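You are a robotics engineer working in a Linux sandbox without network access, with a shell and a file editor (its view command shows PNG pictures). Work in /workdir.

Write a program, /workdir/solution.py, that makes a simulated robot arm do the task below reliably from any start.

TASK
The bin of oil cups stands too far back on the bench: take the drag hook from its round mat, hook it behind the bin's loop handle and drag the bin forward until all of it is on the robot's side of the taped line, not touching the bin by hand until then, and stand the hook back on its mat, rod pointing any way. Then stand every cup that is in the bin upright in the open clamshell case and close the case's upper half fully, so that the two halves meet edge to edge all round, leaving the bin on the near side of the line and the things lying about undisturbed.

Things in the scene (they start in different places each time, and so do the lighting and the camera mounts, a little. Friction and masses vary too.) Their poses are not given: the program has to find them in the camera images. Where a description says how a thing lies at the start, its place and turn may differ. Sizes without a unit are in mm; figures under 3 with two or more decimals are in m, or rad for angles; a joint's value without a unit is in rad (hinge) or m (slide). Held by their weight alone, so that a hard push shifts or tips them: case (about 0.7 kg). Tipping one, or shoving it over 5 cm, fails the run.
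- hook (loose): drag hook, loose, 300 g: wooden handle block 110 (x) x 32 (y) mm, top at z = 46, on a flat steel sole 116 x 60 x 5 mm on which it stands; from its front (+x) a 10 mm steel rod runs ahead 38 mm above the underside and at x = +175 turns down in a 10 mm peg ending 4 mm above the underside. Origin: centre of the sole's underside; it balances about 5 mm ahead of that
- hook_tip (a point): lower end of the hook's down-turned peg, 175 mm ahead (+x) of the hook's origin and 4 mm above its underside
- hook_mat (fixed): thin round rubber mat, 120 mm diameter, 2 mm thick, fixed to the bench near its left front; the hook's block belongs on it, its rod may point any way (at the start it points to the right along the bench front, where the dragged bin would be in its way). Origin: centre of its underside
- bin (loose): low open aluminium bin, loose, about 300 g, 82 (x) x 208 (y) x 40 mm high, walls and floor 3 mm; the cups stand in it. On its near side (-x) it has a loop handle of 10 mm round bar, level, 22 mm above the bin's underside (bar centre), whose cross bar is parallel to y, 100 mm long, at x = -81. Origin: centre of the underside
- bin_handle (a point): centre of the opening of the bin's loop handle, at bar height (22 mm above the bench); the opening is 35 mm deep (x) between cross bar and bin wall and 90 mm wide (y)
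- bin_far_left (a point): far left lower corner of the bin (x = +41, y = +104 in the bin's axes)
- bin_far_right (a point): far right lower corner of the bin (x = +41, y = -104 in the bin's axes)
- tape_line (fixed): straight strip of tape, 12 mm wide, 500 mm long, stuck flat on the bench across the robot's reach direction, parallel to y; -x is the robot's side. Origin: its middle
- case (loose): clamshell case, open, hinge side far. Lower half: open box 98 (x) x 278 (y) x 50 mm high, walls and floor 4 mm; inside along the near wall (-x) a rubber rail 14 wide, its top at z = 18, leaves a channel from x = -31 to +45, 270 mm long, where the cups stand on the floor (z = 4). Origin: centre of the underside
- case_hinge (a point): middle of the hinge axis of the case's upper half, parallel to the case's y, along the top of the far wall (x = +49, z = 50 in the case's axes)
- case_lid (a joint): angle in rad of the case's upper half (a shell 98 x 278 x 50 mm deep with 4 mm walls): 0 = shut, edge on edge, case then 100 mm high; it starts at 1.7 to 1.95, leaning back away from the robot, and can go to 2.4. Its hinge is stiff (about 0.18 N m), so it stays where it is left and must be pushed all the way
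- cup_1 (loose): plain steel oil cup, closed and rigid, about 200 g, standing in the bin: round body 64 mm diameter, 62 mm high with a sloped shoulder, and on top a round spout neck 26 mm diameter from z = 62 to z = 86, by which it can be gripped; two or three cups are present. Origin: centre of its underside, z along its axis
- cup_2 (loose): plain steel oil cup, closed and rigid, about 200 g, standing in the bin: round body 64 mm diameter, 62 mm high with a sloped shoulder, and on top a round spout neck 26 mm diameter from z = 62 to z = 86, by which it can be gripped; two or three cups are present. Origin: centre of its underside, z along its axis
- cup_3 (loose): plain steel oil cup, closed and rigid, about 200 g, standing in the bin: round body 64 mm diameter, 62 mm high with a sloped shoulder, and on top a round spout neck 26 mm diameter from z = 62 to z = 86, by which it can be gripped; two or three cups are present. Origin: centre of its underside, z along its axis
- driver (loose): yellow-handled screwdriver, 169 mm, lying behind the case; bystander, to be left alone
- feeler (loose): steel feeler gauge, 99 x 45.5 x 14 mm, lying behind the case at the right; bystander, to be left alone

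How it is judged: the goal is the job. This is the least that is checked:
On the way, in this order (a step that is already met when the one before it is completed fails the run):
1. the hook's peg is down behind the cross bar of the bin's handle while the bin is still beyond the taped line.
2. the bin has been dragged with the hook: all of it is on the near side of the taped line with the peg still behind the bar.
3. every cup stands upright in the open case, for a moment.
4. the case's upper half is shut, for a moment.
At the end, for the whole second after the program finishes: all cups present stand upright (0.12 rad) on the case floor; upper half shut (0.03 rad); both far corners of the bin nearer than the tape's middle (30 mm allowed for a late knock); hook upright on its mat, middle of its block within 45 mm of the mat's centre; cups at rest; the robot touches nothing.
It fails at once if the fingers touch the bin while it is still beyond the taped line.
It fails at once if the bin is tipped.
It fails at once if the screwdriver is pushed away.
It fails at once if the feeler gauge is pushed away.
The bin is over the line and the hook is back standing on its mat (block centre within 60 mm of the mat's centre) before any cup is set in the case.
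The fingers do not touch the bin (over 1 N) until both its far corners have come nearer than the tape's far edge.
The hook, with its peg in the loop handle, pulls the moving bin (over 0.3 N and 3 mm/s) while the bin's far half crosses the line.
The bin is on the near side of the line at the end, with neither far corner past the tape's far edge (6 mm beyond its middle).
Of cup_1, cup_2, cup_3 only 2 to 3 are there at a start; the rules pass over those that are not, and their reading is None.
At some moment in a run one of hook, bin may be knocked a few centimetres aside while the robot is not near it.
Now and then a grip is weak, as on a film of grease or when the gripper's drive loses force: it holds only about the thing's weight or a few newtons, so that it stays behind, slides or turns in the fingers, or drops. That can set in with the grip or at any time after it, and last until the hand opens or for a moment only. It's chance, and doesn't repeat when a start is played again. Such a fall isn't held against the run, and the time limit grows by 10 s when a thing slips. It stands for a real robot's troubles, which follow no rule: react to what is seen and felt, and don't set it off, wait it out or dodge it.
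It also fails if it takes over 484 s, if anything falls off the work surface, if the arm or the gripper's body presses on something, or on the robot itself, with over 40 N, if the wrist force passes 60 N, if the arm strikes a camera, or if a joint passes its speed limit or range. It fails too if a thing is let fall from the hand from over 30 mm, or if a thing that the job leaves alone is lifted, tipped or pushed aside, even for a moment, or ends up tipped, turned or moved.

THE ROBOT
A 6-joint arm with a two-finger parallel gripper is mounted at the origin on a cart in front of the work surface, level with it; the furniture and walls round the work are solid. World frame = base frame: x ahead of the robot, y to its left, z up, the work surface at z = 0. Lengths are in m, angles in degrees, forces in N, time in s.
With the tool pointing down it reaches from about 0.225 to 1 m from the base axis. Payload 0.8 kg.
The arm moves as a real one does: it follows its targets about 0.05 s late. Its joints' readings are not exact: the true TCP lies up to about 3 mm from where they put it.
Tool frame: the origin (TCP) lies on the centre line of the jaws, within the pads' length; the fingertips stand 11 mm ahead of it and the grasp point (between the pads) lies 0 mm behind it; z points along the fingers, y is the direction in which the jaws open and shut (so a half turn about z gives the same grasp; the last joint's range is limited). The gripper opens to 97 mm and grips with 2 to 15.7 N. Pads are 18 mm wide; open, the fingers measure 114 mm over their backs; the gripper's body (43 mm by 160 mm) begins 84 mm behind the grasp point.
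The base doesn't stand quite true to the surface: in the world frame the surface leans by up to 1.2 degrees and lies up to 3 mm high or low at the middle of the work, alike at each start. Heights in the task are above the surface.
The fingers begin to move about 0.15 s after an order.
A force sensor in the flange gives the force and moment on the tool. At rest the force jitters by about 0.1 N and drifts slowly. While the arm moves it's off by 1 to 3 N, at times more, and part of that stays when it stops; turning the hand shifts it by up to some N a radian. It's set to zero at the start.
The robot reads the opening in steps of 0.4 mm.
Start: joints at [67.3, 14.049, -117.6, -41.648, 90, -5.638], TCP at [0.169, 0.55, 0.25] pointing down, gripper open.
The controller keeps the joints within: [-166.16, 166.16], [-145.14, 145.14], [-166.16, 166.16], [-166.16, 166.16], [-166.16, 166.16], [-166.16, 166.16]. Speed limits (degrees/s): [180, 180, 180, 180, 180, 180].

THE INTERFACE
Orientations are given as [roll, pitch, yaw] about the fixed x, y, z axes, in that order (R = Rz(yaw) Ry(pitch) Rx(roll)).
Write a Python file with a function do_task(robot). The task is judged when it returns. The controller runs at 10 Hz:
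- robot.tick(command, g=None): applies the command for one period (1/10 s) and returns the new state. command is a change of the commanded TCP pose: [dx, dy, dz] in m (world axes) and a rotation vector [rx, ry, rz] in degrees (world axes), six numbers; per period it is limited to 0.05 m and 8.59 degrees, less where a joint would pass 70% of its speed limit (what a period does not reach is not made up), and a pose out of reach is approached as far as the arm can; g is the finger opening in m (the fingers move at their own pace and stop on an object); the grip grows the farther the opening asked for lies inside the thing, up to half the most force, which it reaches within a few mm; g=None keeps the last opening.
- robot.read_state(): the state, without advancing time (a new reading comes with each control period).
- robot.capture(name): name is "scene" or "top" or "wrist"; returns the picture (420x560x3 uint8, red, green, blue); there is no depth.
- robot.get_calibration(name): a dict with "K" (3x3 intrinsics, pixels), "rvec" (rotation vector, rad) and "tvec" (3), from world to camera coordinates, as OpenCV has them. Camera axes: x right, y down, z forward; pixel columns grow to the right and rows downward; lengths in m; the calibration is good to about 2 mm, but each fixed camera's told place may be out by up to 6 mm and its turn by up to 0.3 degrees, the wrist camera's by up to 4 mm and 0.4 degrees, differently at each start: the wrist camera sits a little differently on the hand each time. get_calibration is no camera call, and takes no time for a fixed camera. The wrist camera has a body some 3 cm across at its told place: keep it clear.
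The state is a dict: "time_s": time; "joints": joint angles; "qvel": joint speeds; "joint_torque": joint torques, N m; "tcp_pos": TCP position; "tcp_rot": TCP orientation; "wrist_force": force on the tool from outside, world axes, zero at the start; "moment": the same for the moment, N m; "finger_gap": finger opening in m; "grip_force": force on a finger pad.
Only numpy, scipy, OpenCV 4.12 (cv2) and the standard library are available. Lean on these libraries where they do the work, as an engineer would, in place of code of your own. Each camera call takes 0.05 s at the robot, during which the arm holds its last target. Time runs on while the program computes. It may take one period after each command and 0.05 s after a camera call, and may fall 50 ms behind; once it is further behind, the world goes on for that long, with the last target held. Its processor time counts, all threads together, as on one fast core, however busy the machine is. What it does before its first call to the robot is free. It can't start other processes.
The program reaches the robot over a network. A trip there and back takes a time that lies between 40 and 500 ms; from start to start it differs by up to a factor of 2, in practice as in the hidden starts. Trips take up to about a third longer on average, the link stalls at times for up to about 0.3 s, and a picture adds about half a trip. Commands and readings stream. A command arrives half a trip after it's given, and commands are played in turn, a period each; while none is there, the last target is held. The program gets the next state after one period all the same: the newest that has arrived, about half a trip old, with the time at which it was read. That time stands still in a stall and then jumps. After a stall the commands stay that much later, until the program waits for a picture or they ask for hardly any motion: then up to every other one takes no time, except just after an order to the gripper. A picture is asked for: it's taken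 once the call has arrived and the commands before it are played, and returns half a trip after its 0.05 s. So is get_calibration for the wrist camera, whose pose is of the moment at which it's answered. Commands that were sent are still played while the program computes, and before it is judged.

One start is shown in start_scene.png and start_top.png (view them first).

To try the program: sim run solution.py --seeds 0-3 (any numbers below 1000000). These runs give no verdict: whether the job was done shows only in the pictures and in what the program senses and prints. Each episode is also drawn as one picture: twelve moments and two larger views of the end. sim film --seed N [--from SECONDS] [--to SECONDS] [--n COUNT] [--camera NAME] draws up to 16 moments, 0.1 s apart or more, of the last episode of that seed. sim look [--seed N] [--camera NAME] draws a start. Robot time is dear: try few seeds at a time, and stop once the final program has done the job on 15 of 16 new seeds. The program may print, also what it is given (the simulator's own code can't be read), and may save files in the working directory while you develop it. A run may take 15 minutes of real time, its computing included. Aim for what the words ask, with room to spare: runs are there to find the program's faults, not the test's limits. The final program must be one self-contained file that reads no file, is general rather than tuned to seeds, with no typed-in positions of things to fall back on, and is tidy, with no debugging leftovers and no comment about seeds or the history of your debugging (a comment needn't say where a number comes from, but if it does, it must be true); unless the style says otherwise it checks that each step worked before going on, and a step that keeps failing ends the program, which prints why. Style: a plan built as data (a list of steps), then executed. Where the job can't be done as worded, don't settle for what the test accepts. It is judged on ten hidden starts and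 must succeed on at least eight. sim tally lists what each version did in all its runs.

View /workdir/start_scene.png

View /workdir/start_top.png

```bash
cd /workdir; ls -la; sim --help; sim run --help; sim look --help; sim film --help; nproc; python3 -V
```

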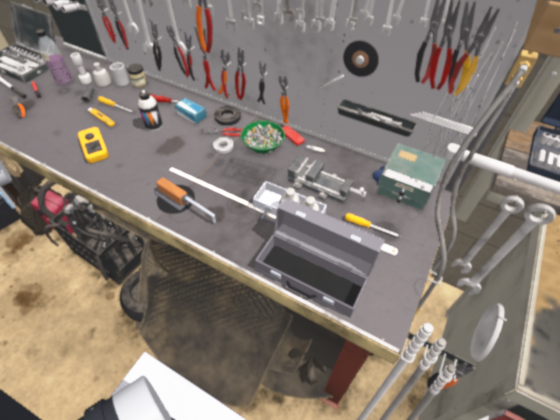

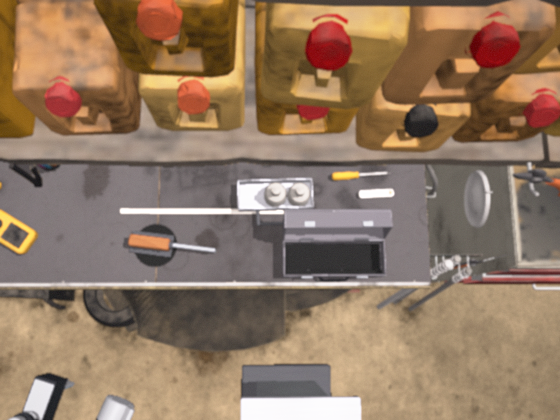

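```text
total 664
drwxr-xr-x  3 agent agent   4096 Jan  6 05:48 .
drwxr-xr-x 23 root  root    4096 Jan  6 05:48 ..
drwxr-xr-x  2 agent agent   4096 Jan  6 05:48 pics
-rw-r--r--  1 agent agent 319787 Jan  1  1970 start_scene.png
-rw-r--r--  1 agent agent 341105 Jan  1  1970 start_top.png
usage: sim [-h] {run,look,film,tally} ...

positional arguments:
  {run,look,film,tally}

options:
  -h, --help            show this help message and exit
usage: sim run [-h] [--seeds SEEDS] [--film] program

positional arguments:
  program

options:
  -h, --help     show this help message and exit
  --seeds SEEDS
  --film
usage: sim look [-h] [--seed SEED] [--camera CAMERA]

options:
  -h, --help       show this help message and exit
  --seed SEED
  --camera CAMERA
usage: sim film [-h] [--seed SEED] [--from START] [--to STOP] [--n N]
                [--camera CAMERA]

options:
  -h, --help       show this help message and exit
  --seed SEED
  --from START
  --to STOP
  --n N
  --camera CAMERA
4
Python 3.13.15
```

```bash
cd /workdir; for s in 0 1 2 3; do for c in top scene wrist; do sim look --seed $s --camera $c; done; done; ls pics; sim tally
```

```text
picture: /workdir/pics/look_1.png
picture: /workdir/pics/look_2.png
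picture: /workdir/pics/look_3.png
picture: /workdir/pics/look_4.png
picture: /workdir/pics/look_5.png
picture: /workdir/pics/look_6.png
picture: /workdir/pics/look_7.png
picture: /workdir/pics/look_8.png
picture: /workdir/pics/look_9.png
picture: /workdir/pics/look_10.png
picture: /workdir/pics/look_11.png
picture: /workdir/pics/look_12.png
look_1.png
look_10.png
look_11.png
look_12.png
look_2.png
look_3.png
look_4.png
look_5.png
look_6.png
look_7.png
look_8.png
look_9.png
no runs yet
```

```bash
cd /workdir; python3 -c "
import cv2,numpy as np
im=[cv2.imread(f'pics/look_{i}.png') for i in range(1,13)]
print(im[0].shape)
cv2.imwrite('m.png',np.vstack([np.hstack(im[3*i:3*i+3]) for i in range(4)]))"
```

View /workdir/m.png

```text
(420, 560, 3)
```

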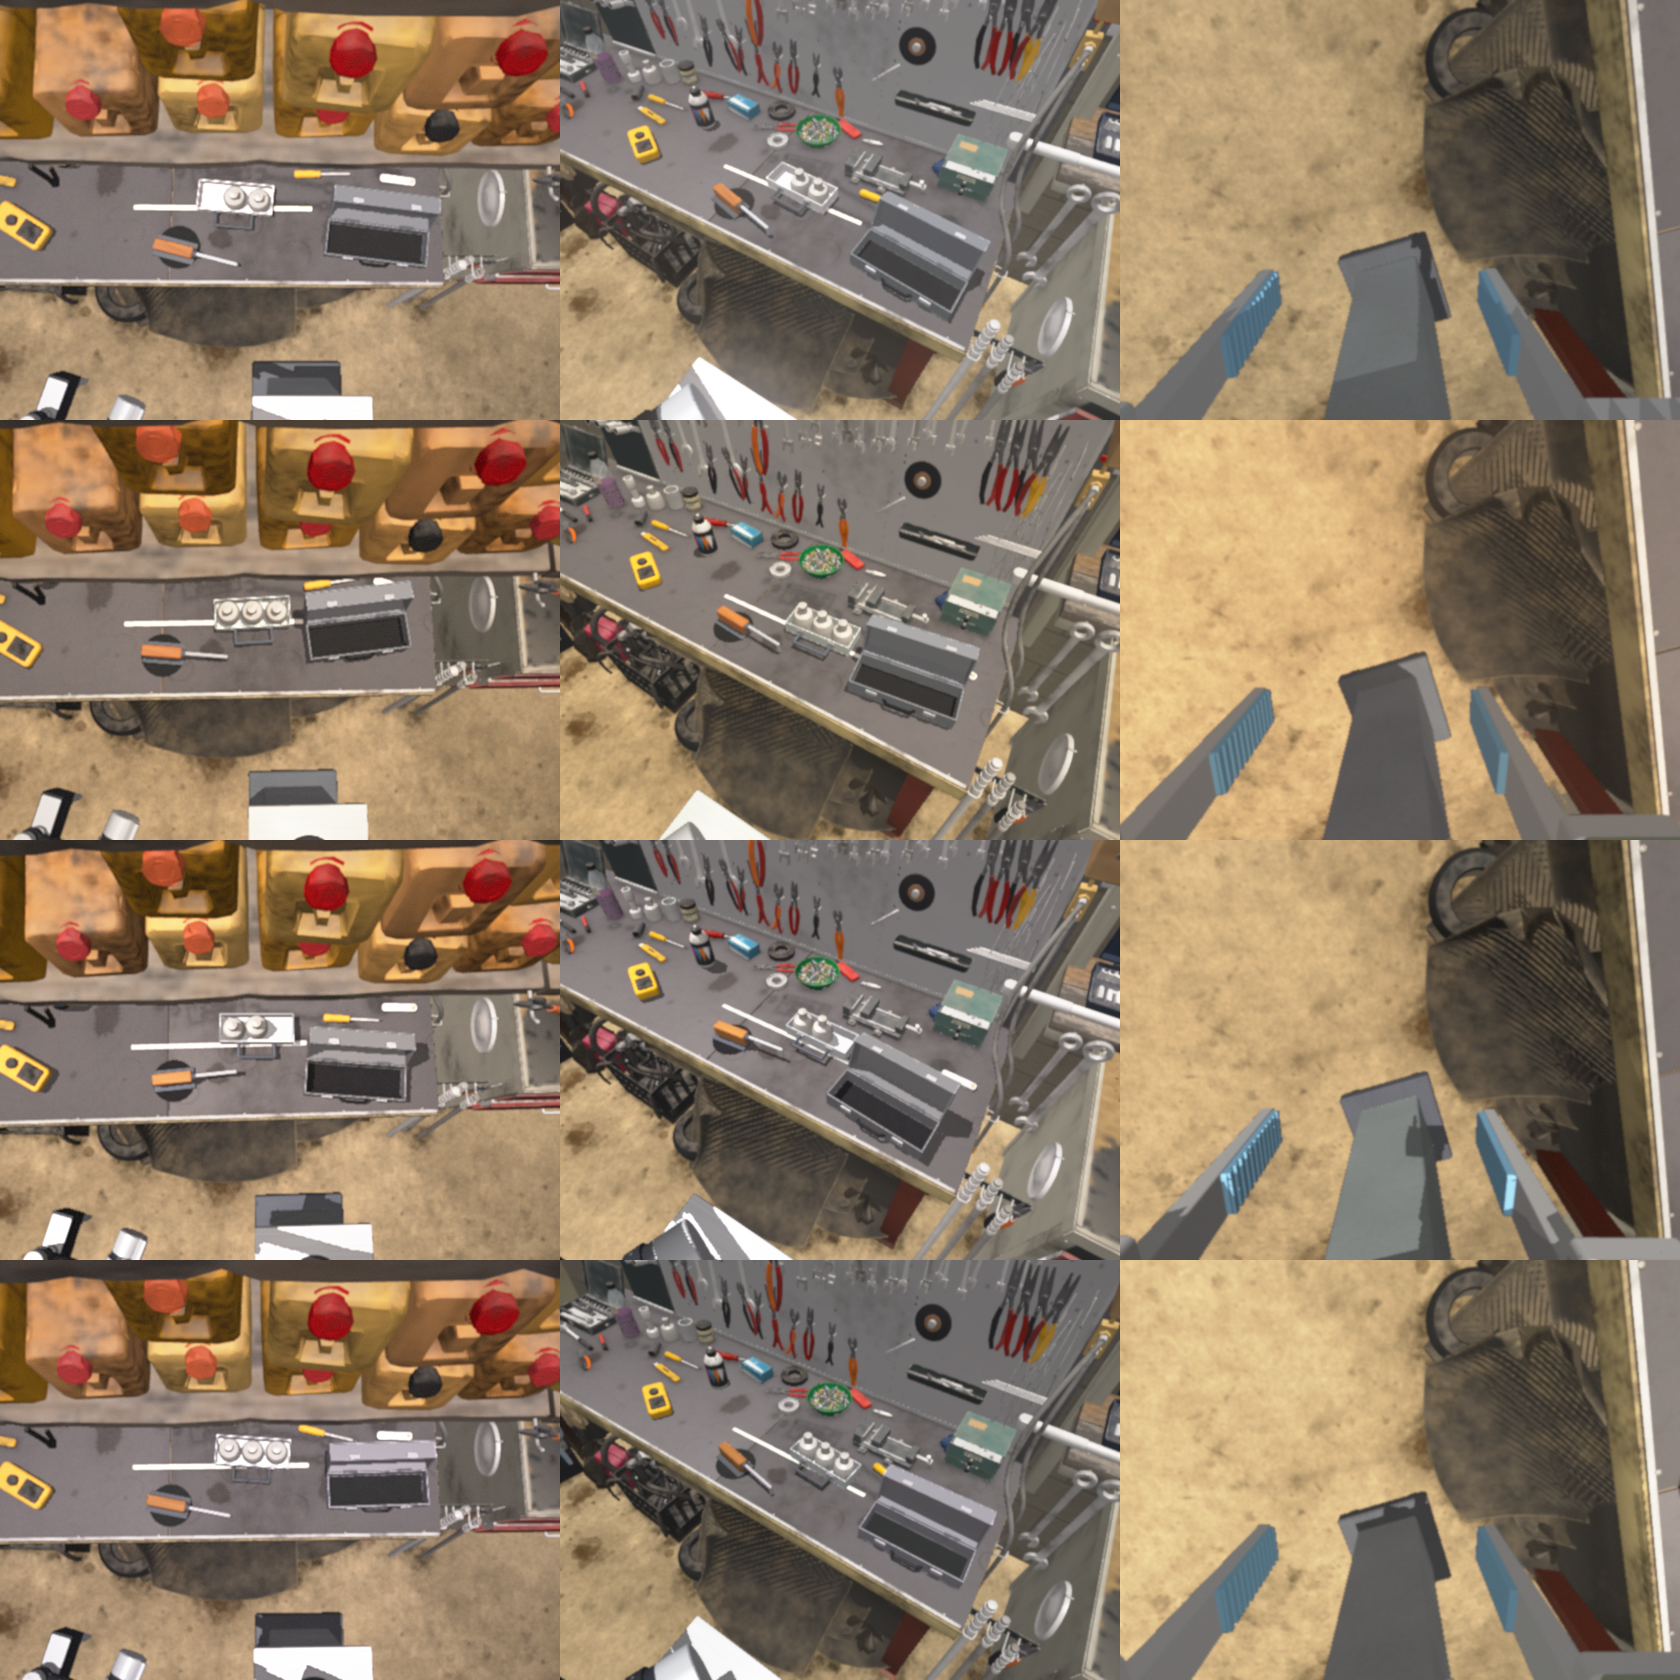

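```bash
cd /workdir; mkdir -p d; cat > p0.py <<'E'
import numpy as np, cv2, pickle, time
def do_task(robot):
    s=robot.read_state(); print(s)
    out={}
    for n in ('top','scene','wrist'):
        im=robot.capture(n); c=robot.get_calibration(n); out[n]=(im,c)
        R=cv2.Rodrigues(np.array(c['rvec'],float))[0]
        print(n,c,'pos',-R.T@np.array(c['tvec']),'\n',R.T, robot.read_state()['time_s'])
    out['s']=s
    pickle.dump(out,open('d/p0_%d.pkl'%int(time.time()*1000),'wb'))
E
sim run p0.py --seeds 0-1; ls d pics
```

```text
seed 0: ran (4.38 s)
  peaks (forces smoothed over 0.04 s; joint_speed as a share of its limit): {'wrist_N': 0.01, 'joint_speed': 0.0}
  printed:
    {'time_s': 0.0, 'joints': array([  67.29927464,   14.08309689, -117.63834808,  -41.60544213,
             90.00049497,   -5.63925697]), 'qvel': array([ 0.11648161, -0.05939637, -0.2277625 , -0.06028856, -0.16099244,
            0.02126977]), 'joint_torque': array([-3.71446311e-02, -1.37542364e+01,  9.96232831e+00, -1.50328632e+00,
           -6.75393362e-03,  6.58340845e-03]), 'tcp_pos': array([0.16853464, 0.54923762, 0.24875072]), 'tcp_rot': array([-1.79988108e+02,  1.15392786e-01,  7.29385431e+01]), 'wrist_force': array([0., 0., 0.]), 'moment': array([-4.81820628e-05, -6.77937016e-04,  4.10091151e-04]), 'grip_force': 0.0, 'finger_gap': 0.09643199999999999}
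    top {'K': array([[549.45679812,   0.        , 276.26324685],
           [  0.        , 549.45679812, 210.10763651],
           [  0.        ,   0.        ,   1.        ]]), 'rvec': array([ 2.13846868, -2.13101268,  0.19630881]), 'tvec': array([0.09700634, 0.6470931 , 1.44002147])} pos [0.38778198 0.11292268 1.52927276] 
     [[ 0.00264376 -0.98489886  0.17311048]
     [-0.99994913 -0.00428873 -0.00912908]
     [ 0.00973364 -0.17307754 -0.9848601 ]] 0.55
    scene {'K': array([[368.93442437,   0.        , 272.20910601],
           [  0.        , 368.93442437, 211.05923941],
           [  0.        ,   0.        ,   1.        ]]), 'rvec': array([ 2.15808967, -1.29532959,  0.4126045 ]), 'tvec': array([-0.23385026,  0.49104793,  0.71139093])} pos [ 0.0746754  -0.25748344  0.85441028] 
     [[ 0.48001298 -0.69638619  0.53351083]
     [-0.87666123 -0.35829074  0.32108073]
     [-0.03244419 -0.62183118 -0.78247899]] 1.4
    wrist {'K': array([[343.86001727,   0.        , 281.01338746],
           [  0.        , 343.86001727, 214.81527429],
           [  0.        ,   0.        ,   1.        ]]), 'rvec': array([-2.8146362 ,  0.42224356,  0.0646313 ]), 'tvec': array([-0.01230282,  0.51022764,  0.5654247 ])} pos [0.20400492 0.62131009 0.39056941] 
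     [[ 9.55943042e-01 -2.80361757e-01 -8.70068184e-02]
     [-2.93551010e-01 -9.13833099e-01 -2.80600913e-01]
     [-8.39945484e-04  2.93779429e-01 -9.55872869e-01]] 2.7917
seed 1: ran (4.1 s)
  peaks (forces smoothed over 0.04 s; joint_speed as a share of its limit): {'wrist_N': 0.01, 'joint_speed': 0.0}
  printed:
    {'time_s': 0.0, 'joints': array([  67.29990457,   14.0836742 , -117.63922658,  -41.60606916,
             90.00067292,   -5.63759075]), 'qvel': array([-0.02824707,  0.04262726, -0.19689437,  0.01810545,  0.24174231,
            0.20388413]), 'joint_torque': array([-3.35833871e-02, -1.37757712e+01,  9.97045630e+00, -1.50084747e+00,
            1.13933735e-02,  1.53074824e-02]), 'tcp_pos': array([0.16852609, 0.54923508, 0.24873963]), 'tcp_rot': array([-1.79987853e+02,  1.16200416e-01,  7.29375070e+01]), 'wrist_force': array([0., 0., 0.]), 'moment': array([0.00785768, 0.00523815, 0.00296086]), 'grip_force': 0.0, 'finger_gap': 0.09643199999999999}
    top {'K': array([[549.45679812,   0.        , 276.26324685],
           [  0.        , 549.45679812, 210.10763651],
           [  0.        ,   0.        ,   1.        ]]), 'rvec': array([ 2.12770996, -2.16694366,  0.1764909 ]), 'tvec': array([0.09415675, 0.61293353, 1.44939355])} pos [0.38754956 0.1022801  1.52467662] 
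     [[-0.01904438 -0.98823336  0.15176344]
     [-0.99976709  0.01728131 -0.01292787]
     [ 0.01015308 -0.1519743  -0.9883323 ]] 0.5083
    scene {'K': array([[368.93442437,   0.        , 272.20910601],
           [  0.        , 368.93442437, 211.05923941],
           [  0.        ,   0.        ,   1.        ]]), 'rvec': array([ 2.16451496, -1.26349786,  0.43501714]), 'tvec': array([-0.2408748 ,  0.51505486,  0.69065136])} pos [ 0.09085174 -0.2391277   0.85724289] 
     [[ 0.49594451 -0.67573981  0.54535745]
     [-0.86824503 -0.37592884  0.32377164]
     [-0.0137698  -0.63407667 -0.77314757]] 1.1417
    wrist {'K': array([[343.86001727,   0.        , 281.01338746],
           [  0.        , 343.86001727, 214.81527429],
           [  0.        ,   0.        ,   1.        ]]), 'rvec': array([-2.8146361 ,  0.42224343,  0.06463122]), 'tvec': array([-0.01230381,  0.51022828,  0.56542173])} pos [0.20400572 0.62130961 0.39056631] 
     [[ 9.55943067e-01 -2.80361687e-01 -8.70067699e-02]
     [-2.93550929e-01 -9.13833088e-01 -2.80601032e-01]
     [-8.39886615e-04  2.93779529e-01 -9.55872838e-01]] 2.5833
2 run
d:
p0_1799214582113.pkl
p0_1799214582334.pkl

pics:
look_1.png
look_10.png
look_11.png
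look_12.png
look_2.png
look_3.png
look_4.png
look_5.png
look_6.png
look_7.png
look_8.png
look_9.png
```

```bash
cd /workdir; cat > u.py <<'E'
import numpy as np, cv2, pickle, glob
def ortho(im,c,z,x0=0.35,x1=1.0,y0=-0.5,y1=0.6,s=1400):
    R=cv2.Rodrigues(np.array(c['rvec'],float))[0];t=np.array(c['tvec']);K=c['K']
    X,Y=np.meshgrid(np.arange(x1,x0,-1/s),np.arange(y1,y0,-1/s),indexing='ij')
    P=np.stack([X,Y,X*0+z],-1)@R.T+t; p=P@K.T; p=(p[...,:2]/p[...,2:]).astype('f')
    o=cv2.remap(im,p[...,0],p[...,1],cv2.INTER_CUBIC)[...,::-1].copy()
    for x in np.arange(np.ceil(x0*10)/10,x1,.1):
        for y in np.arange(np.ceil(y0*10)/10,y1,.1):
            q=(int((y1-y)*s),int((x1-x)*s));cv2.drawMarker(o,q,(0,255,0),0,8);cv2.putText(o,'%.1f,%.1f'%(x,y),q,0,.35,(0,255,255))
    return o
E
python3 -c "
from u import *
o=pickle.load(open(sorted(glob.glob('d/p0*'))[0],'rb'))
cv2.imwrite('m.png',np.vstack([ortho(*o['top'],0),ortho(*o['scene'],0)]))"
```

View /workdir/m.png

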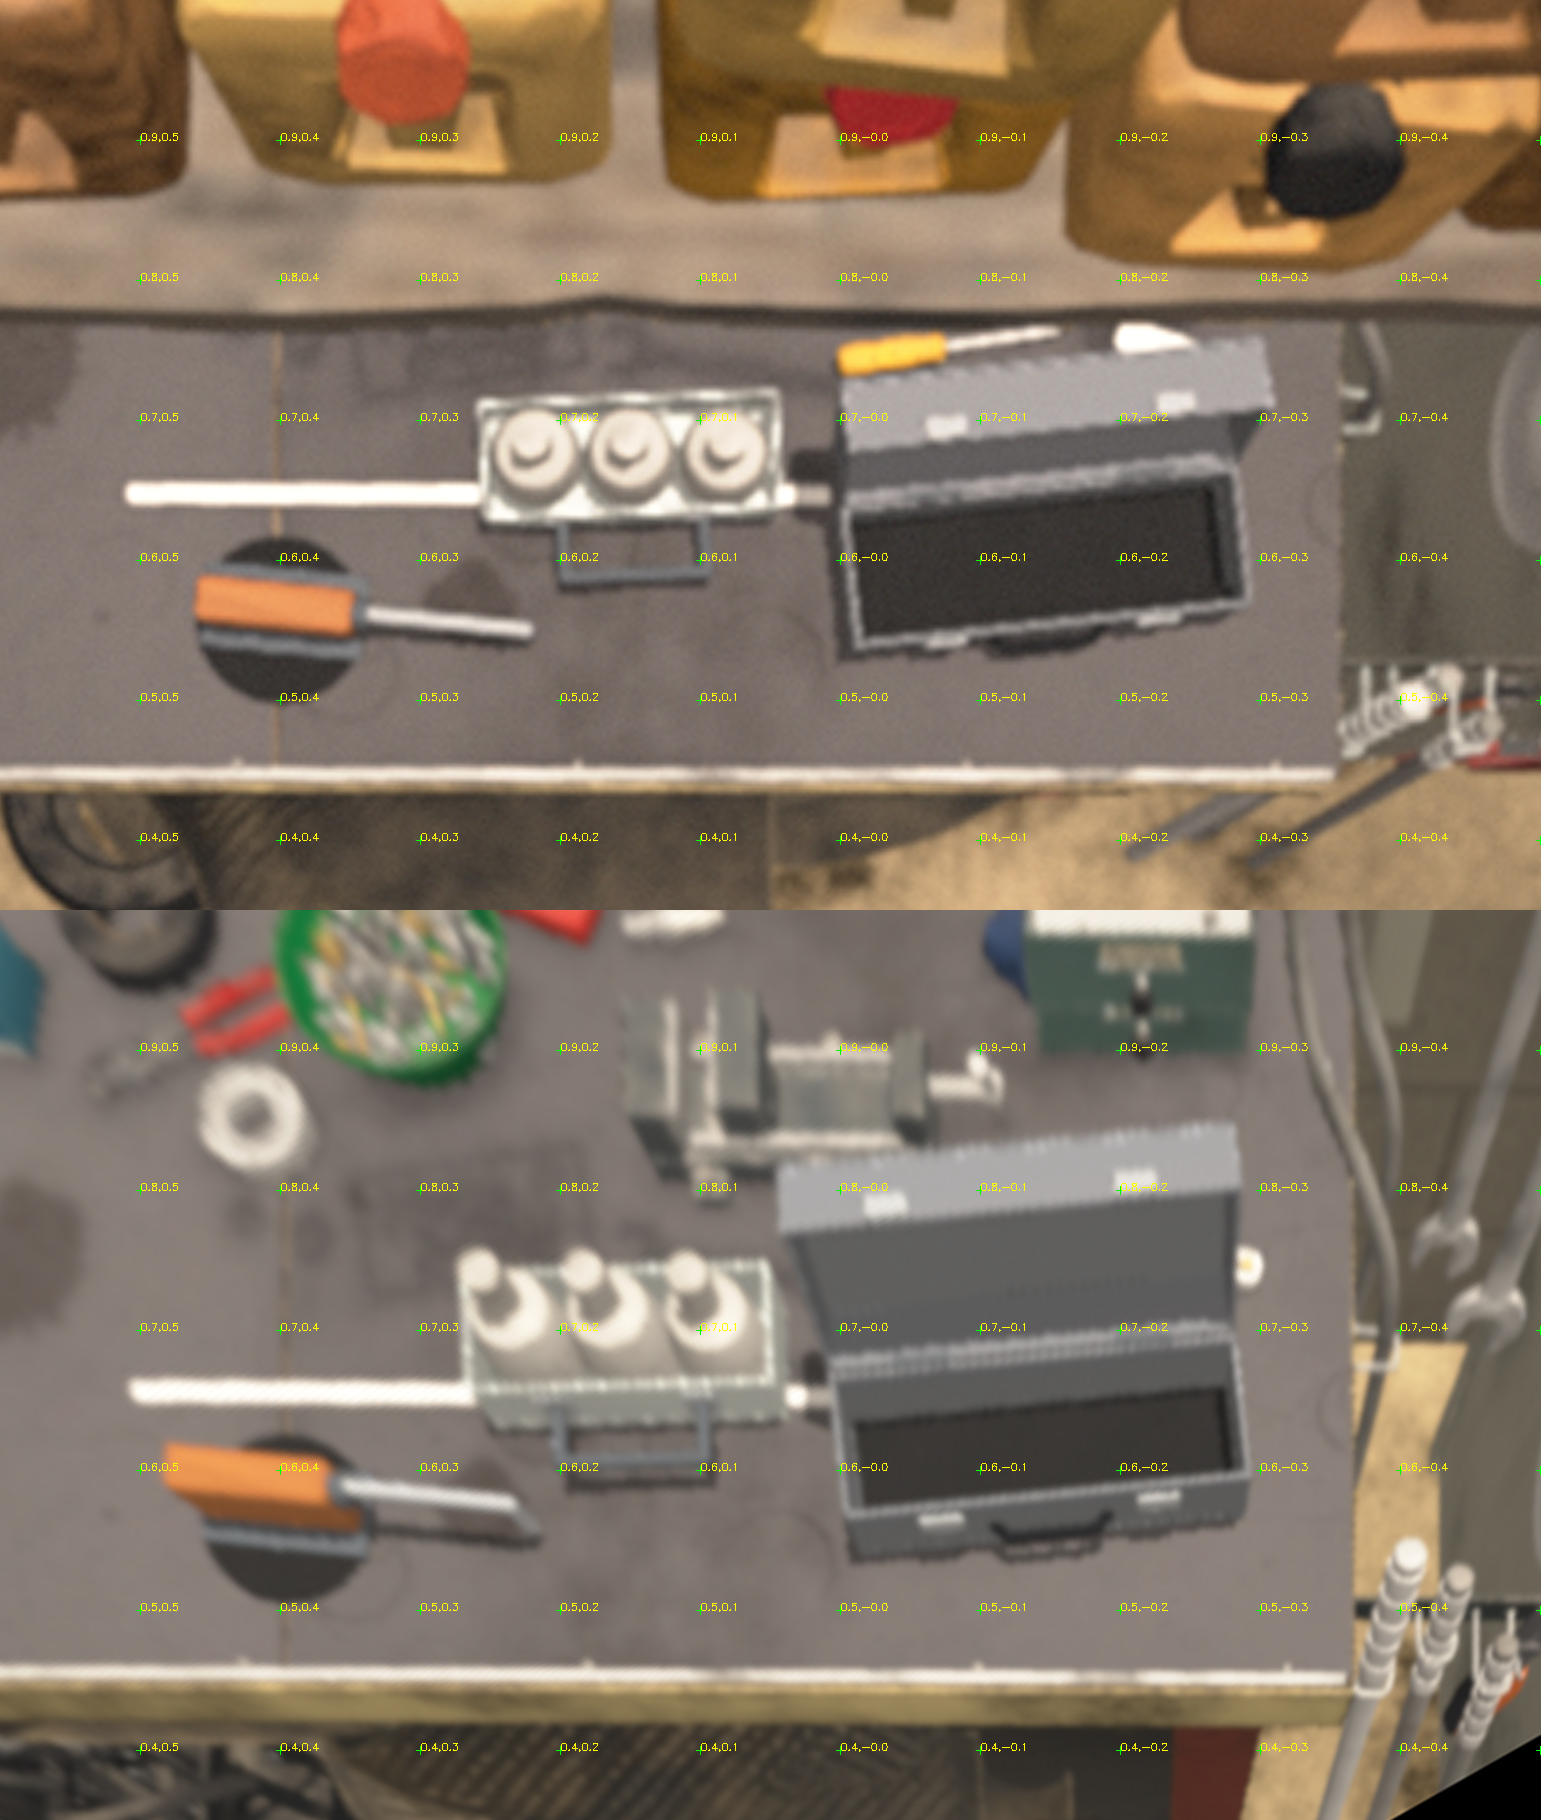

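```bash
cd /workdir; cat > lib0.py <<'E'
import numpy as np, cv2, pickle, time
from scipy.spatial.transform import Rotation as Rot
def down(yaw,pitch=0): return Rot.from_euler('xyz',[180,pitch,yaw],degrees=True)
class A:
    def __init__(s,r):
        s.r=r; s.s=r.read_state(); s.p=np.array(s.s['tcp_pos']); s.R=Rot.from_euler('xyz',s.s['tcp_rot'],degrees=True); s.log=[]; s.shots=[]
    def tick(s,d=(0,)*6,g=None):
        s.s=s.r.tick(list(d),g); s.log.append((s.p.copy(),s.s)); return s.s
    def move(s,p,R=None,v=.25,w=60):
        R=s.R if R is None else R
        dp=np.array(p)-s.p; dr=(R*s.R.inv()).as_rotvec(degrees=True)
        n=int(max(np.linalg.norm(dp)/v,np.linalg.norm(dr)/w)*15)+3
        f=np.diff((1-np.cos(np.linspace(0,np.pi,n+1)))/2)
        for k in f:
            s.p=s.p+dp*k; s.tick(np.r_[dp*k,dr*k])
        s.R=R
    def wait(s,n,g=None):
        for i in range(n): s.tick(g=g)
    def shot(s,name='wrist'):
        s.wait(3); im=s.r.capture(name); c=s.r.get_calibration(name); st=s.tick()
        s.shots.append((name,im,c,st)); print(name,st['time_s'],st['tcp_pos'].round(4),(st['tcp_pos']-s.p).round(4),st['joints'].round(0),st['wrist_force'].round(2))
    def save(s,n):
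        pickle.dump((s.shots,s.log),open('d/%s_%d.pkl'%(n,int(time.time()*1e6)),'wb'))
E
cat lib0.py > p1.py; cat >> p1.py <<'E'
def do_task(robot):
    a=A(robot); a.shot('top'); a.shot('scene')
    a.move([.3,.42,.25],down(0,-75)); a.shot()
    a.move([.3,.42,.38],down(0,-75)); a.shot()
    a.move([.35,.42,.2],down(0))
    a.move([.56,.38,.17],down(0)); a.shot();a.shot('scene')
    a.move([.56,.38,.17],down(-90)); a.shot()
    a.move([.62,.15,.19],down(-90)); a.shot()
    a.move([.62,.15,.19],down(0)); a.shot();a.shot('scene');a.shot('top')
    a.move([.62,.15,.19],down(90)); a.shot()
    a.move([.58,.1,.22],down(90))
    a.move([.58,-.18,.22],down(90)); a.shot()
    a.move([.56,-.18,.22],down(0)); a.shot()
    a.move([.58,-.18,.22],down(-90)); a.shot();a.shot('scene')
    a.wait(15,0.0); a.shot(); a.wait(10,0.05); a.shot()
    a.save('p1')
E
sim run p1.py --seeds 0; ls pics
```

```text
seed 0: ran (57.8 s)
  peaks (forces smoothed over 0.04 s; joint_speed as a share of its limit): {'wrist_N': 1.74, 'joint_speed': 0.34}
  printed:
    top 0.95 [0.1685 0.5492 0.2487] [-0. -0. -0.] [  67.   14. -118.  -42.   90.   -6.] [-0.01 -0.29  0.14]
    scene 2.15 [0.1685 0.5492 0.2487] [-0. -0. -0.] [  67.   14. -118.  -42.   90.   -6.] [ 0.11  0.06 -0.22]
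    wrist 6.7667 [0.3002 0.4204 0.2505] [0.0002 0.0004 0.0005] [  68.   45. -135. -145.   26.   33.] [ 1.02 -6.47  7.98]
    wrist 9.5333 [0.3002 0.4205 0.381 ] [0.0002 0.0005 0.001 ] [  68.   24. -135. -123.   26.   33.] [ 1.31 -6.81  7.55]
    wrist 14.85 [0.5605 0.3803 0.1706] [0.0005 0.0003 0.0006] [  29.   30. -107.  -47.   90.   29.] [ 5.66 -6.58  0.25]
    scene 16.1 [0.5605 0.3803 0.1706] [0.0005 0.0003 0.0006] [  29.   30. -107.  -47.   90.   29.] [ 5.98 -6.3   0.36]
    wrist 20.55 [0.5604 0.3801 0.1705] [0.0004 0.0001 0.0005] [  29.   30. -106.  -47.   90.  119.] [ -0.91 -15.05  -0.14]
    wrist 24.0583 [0.6196 0.1499 0.1902] [-0.0004 -0.0001  0.0002] [   9.   25. -112.  -47.   90.   99.] [-7.200e-01 -1.502e+01  1.000e-02]
    wrist 28.4167 [0.6209 0.1505 0.1913] [0.0009 0.0005 0.0013] [   9.   25. -112.  -47.   90.    9.] [ 5.79 -6.09  0.13]
    scene 29.7417 [0.6202 0.1504 0.1913] [0.0002 0.0004 0.0013] [   9.   25. -112.  -47.   90.    9.] [ 6.59 -6.04  0.06]
    top 31.125 [0.6202 0.1504 0.1913] [0.0002 0.0004 0.0013] [   9.   25. -112.  -47.   90.    9.] [ 6.38 -6.27  0.23]
    wrist 35.4 [0.6197 0.1508 0.191 ] [-0.0003  0.0008  0.001 ] [   9.   25. -112.  -47.   90.  -81.] [-2.22  0.14  0.15]
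    wrist 39.9 [ 0.5805 -0.1799  0.2212] [0.0005 0.0001 0.0012] [ -23.   20. -115.  -44.   90. -113.] [-2.16  0.98 -0.09]
    wrist 44.3917 [ 0.5601 -0.1796  0.2207] [0.0001 0.0004 0.0007] [ -23.   18. -118.  -46.   90.  -23.] [ 6.52 -6.39 -0.4 ]
    wrist 48.7167 [ 0.5802 -0.1795  0.2208] [0.0002 0.0005 0.0008] [ -22.   20. -115.  -45.   90.   68.] [ -1.09 -15.62   0.2 ]
    scene 49.9 [ 0.5802 -0.1795  0.2207] [0.0002 0.0005 0.0007] [ -22.   20. -115.  -45.   90.   68.] [ -0.87 -15.43   0.35]
    wrist 53.275 [ 0.5802 -0.1795  0.2208] [0.0002 0.0005 0.0008] [ -22.   20. -115.  -45.   90.   68.] [ -0.81 -15.59   0.36]
    wrist 55.9667 [ 0.5802 -0.1795  0.2208] [0.0002 0.0005 0.0008] [ -22.   20. -115.  -45.   90.   68.] [ -0.99 -15.47   0.25]
seed 0 drawn, picture: /workdir/pics/film_3_0.png
1 run
film_3_0.png
look_1.png
look_10.png
look_11.png
look_12.png
look_2.png
look_3.png
look_4.png
look_5.png
look_6.png
look_7.png
look_8.png
look_9.png
```

```bash
cd /workdir; python3 -c "
from u import *
sh,log=pickle.load(open(sorted(glob.glob('d/p1*'))[0],'rb'))
im=[s[1][...,::-1] for s in sh[2:]]
im+=[im[0]*0]*(16-len(im))
cv2.imwrite('m.png',np.vstack([np.hstack(im[4*i:4*i+4]) for i in range(4)]))"
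```

View /workdir/m.png

View /workdir/pics/film_3_0.png

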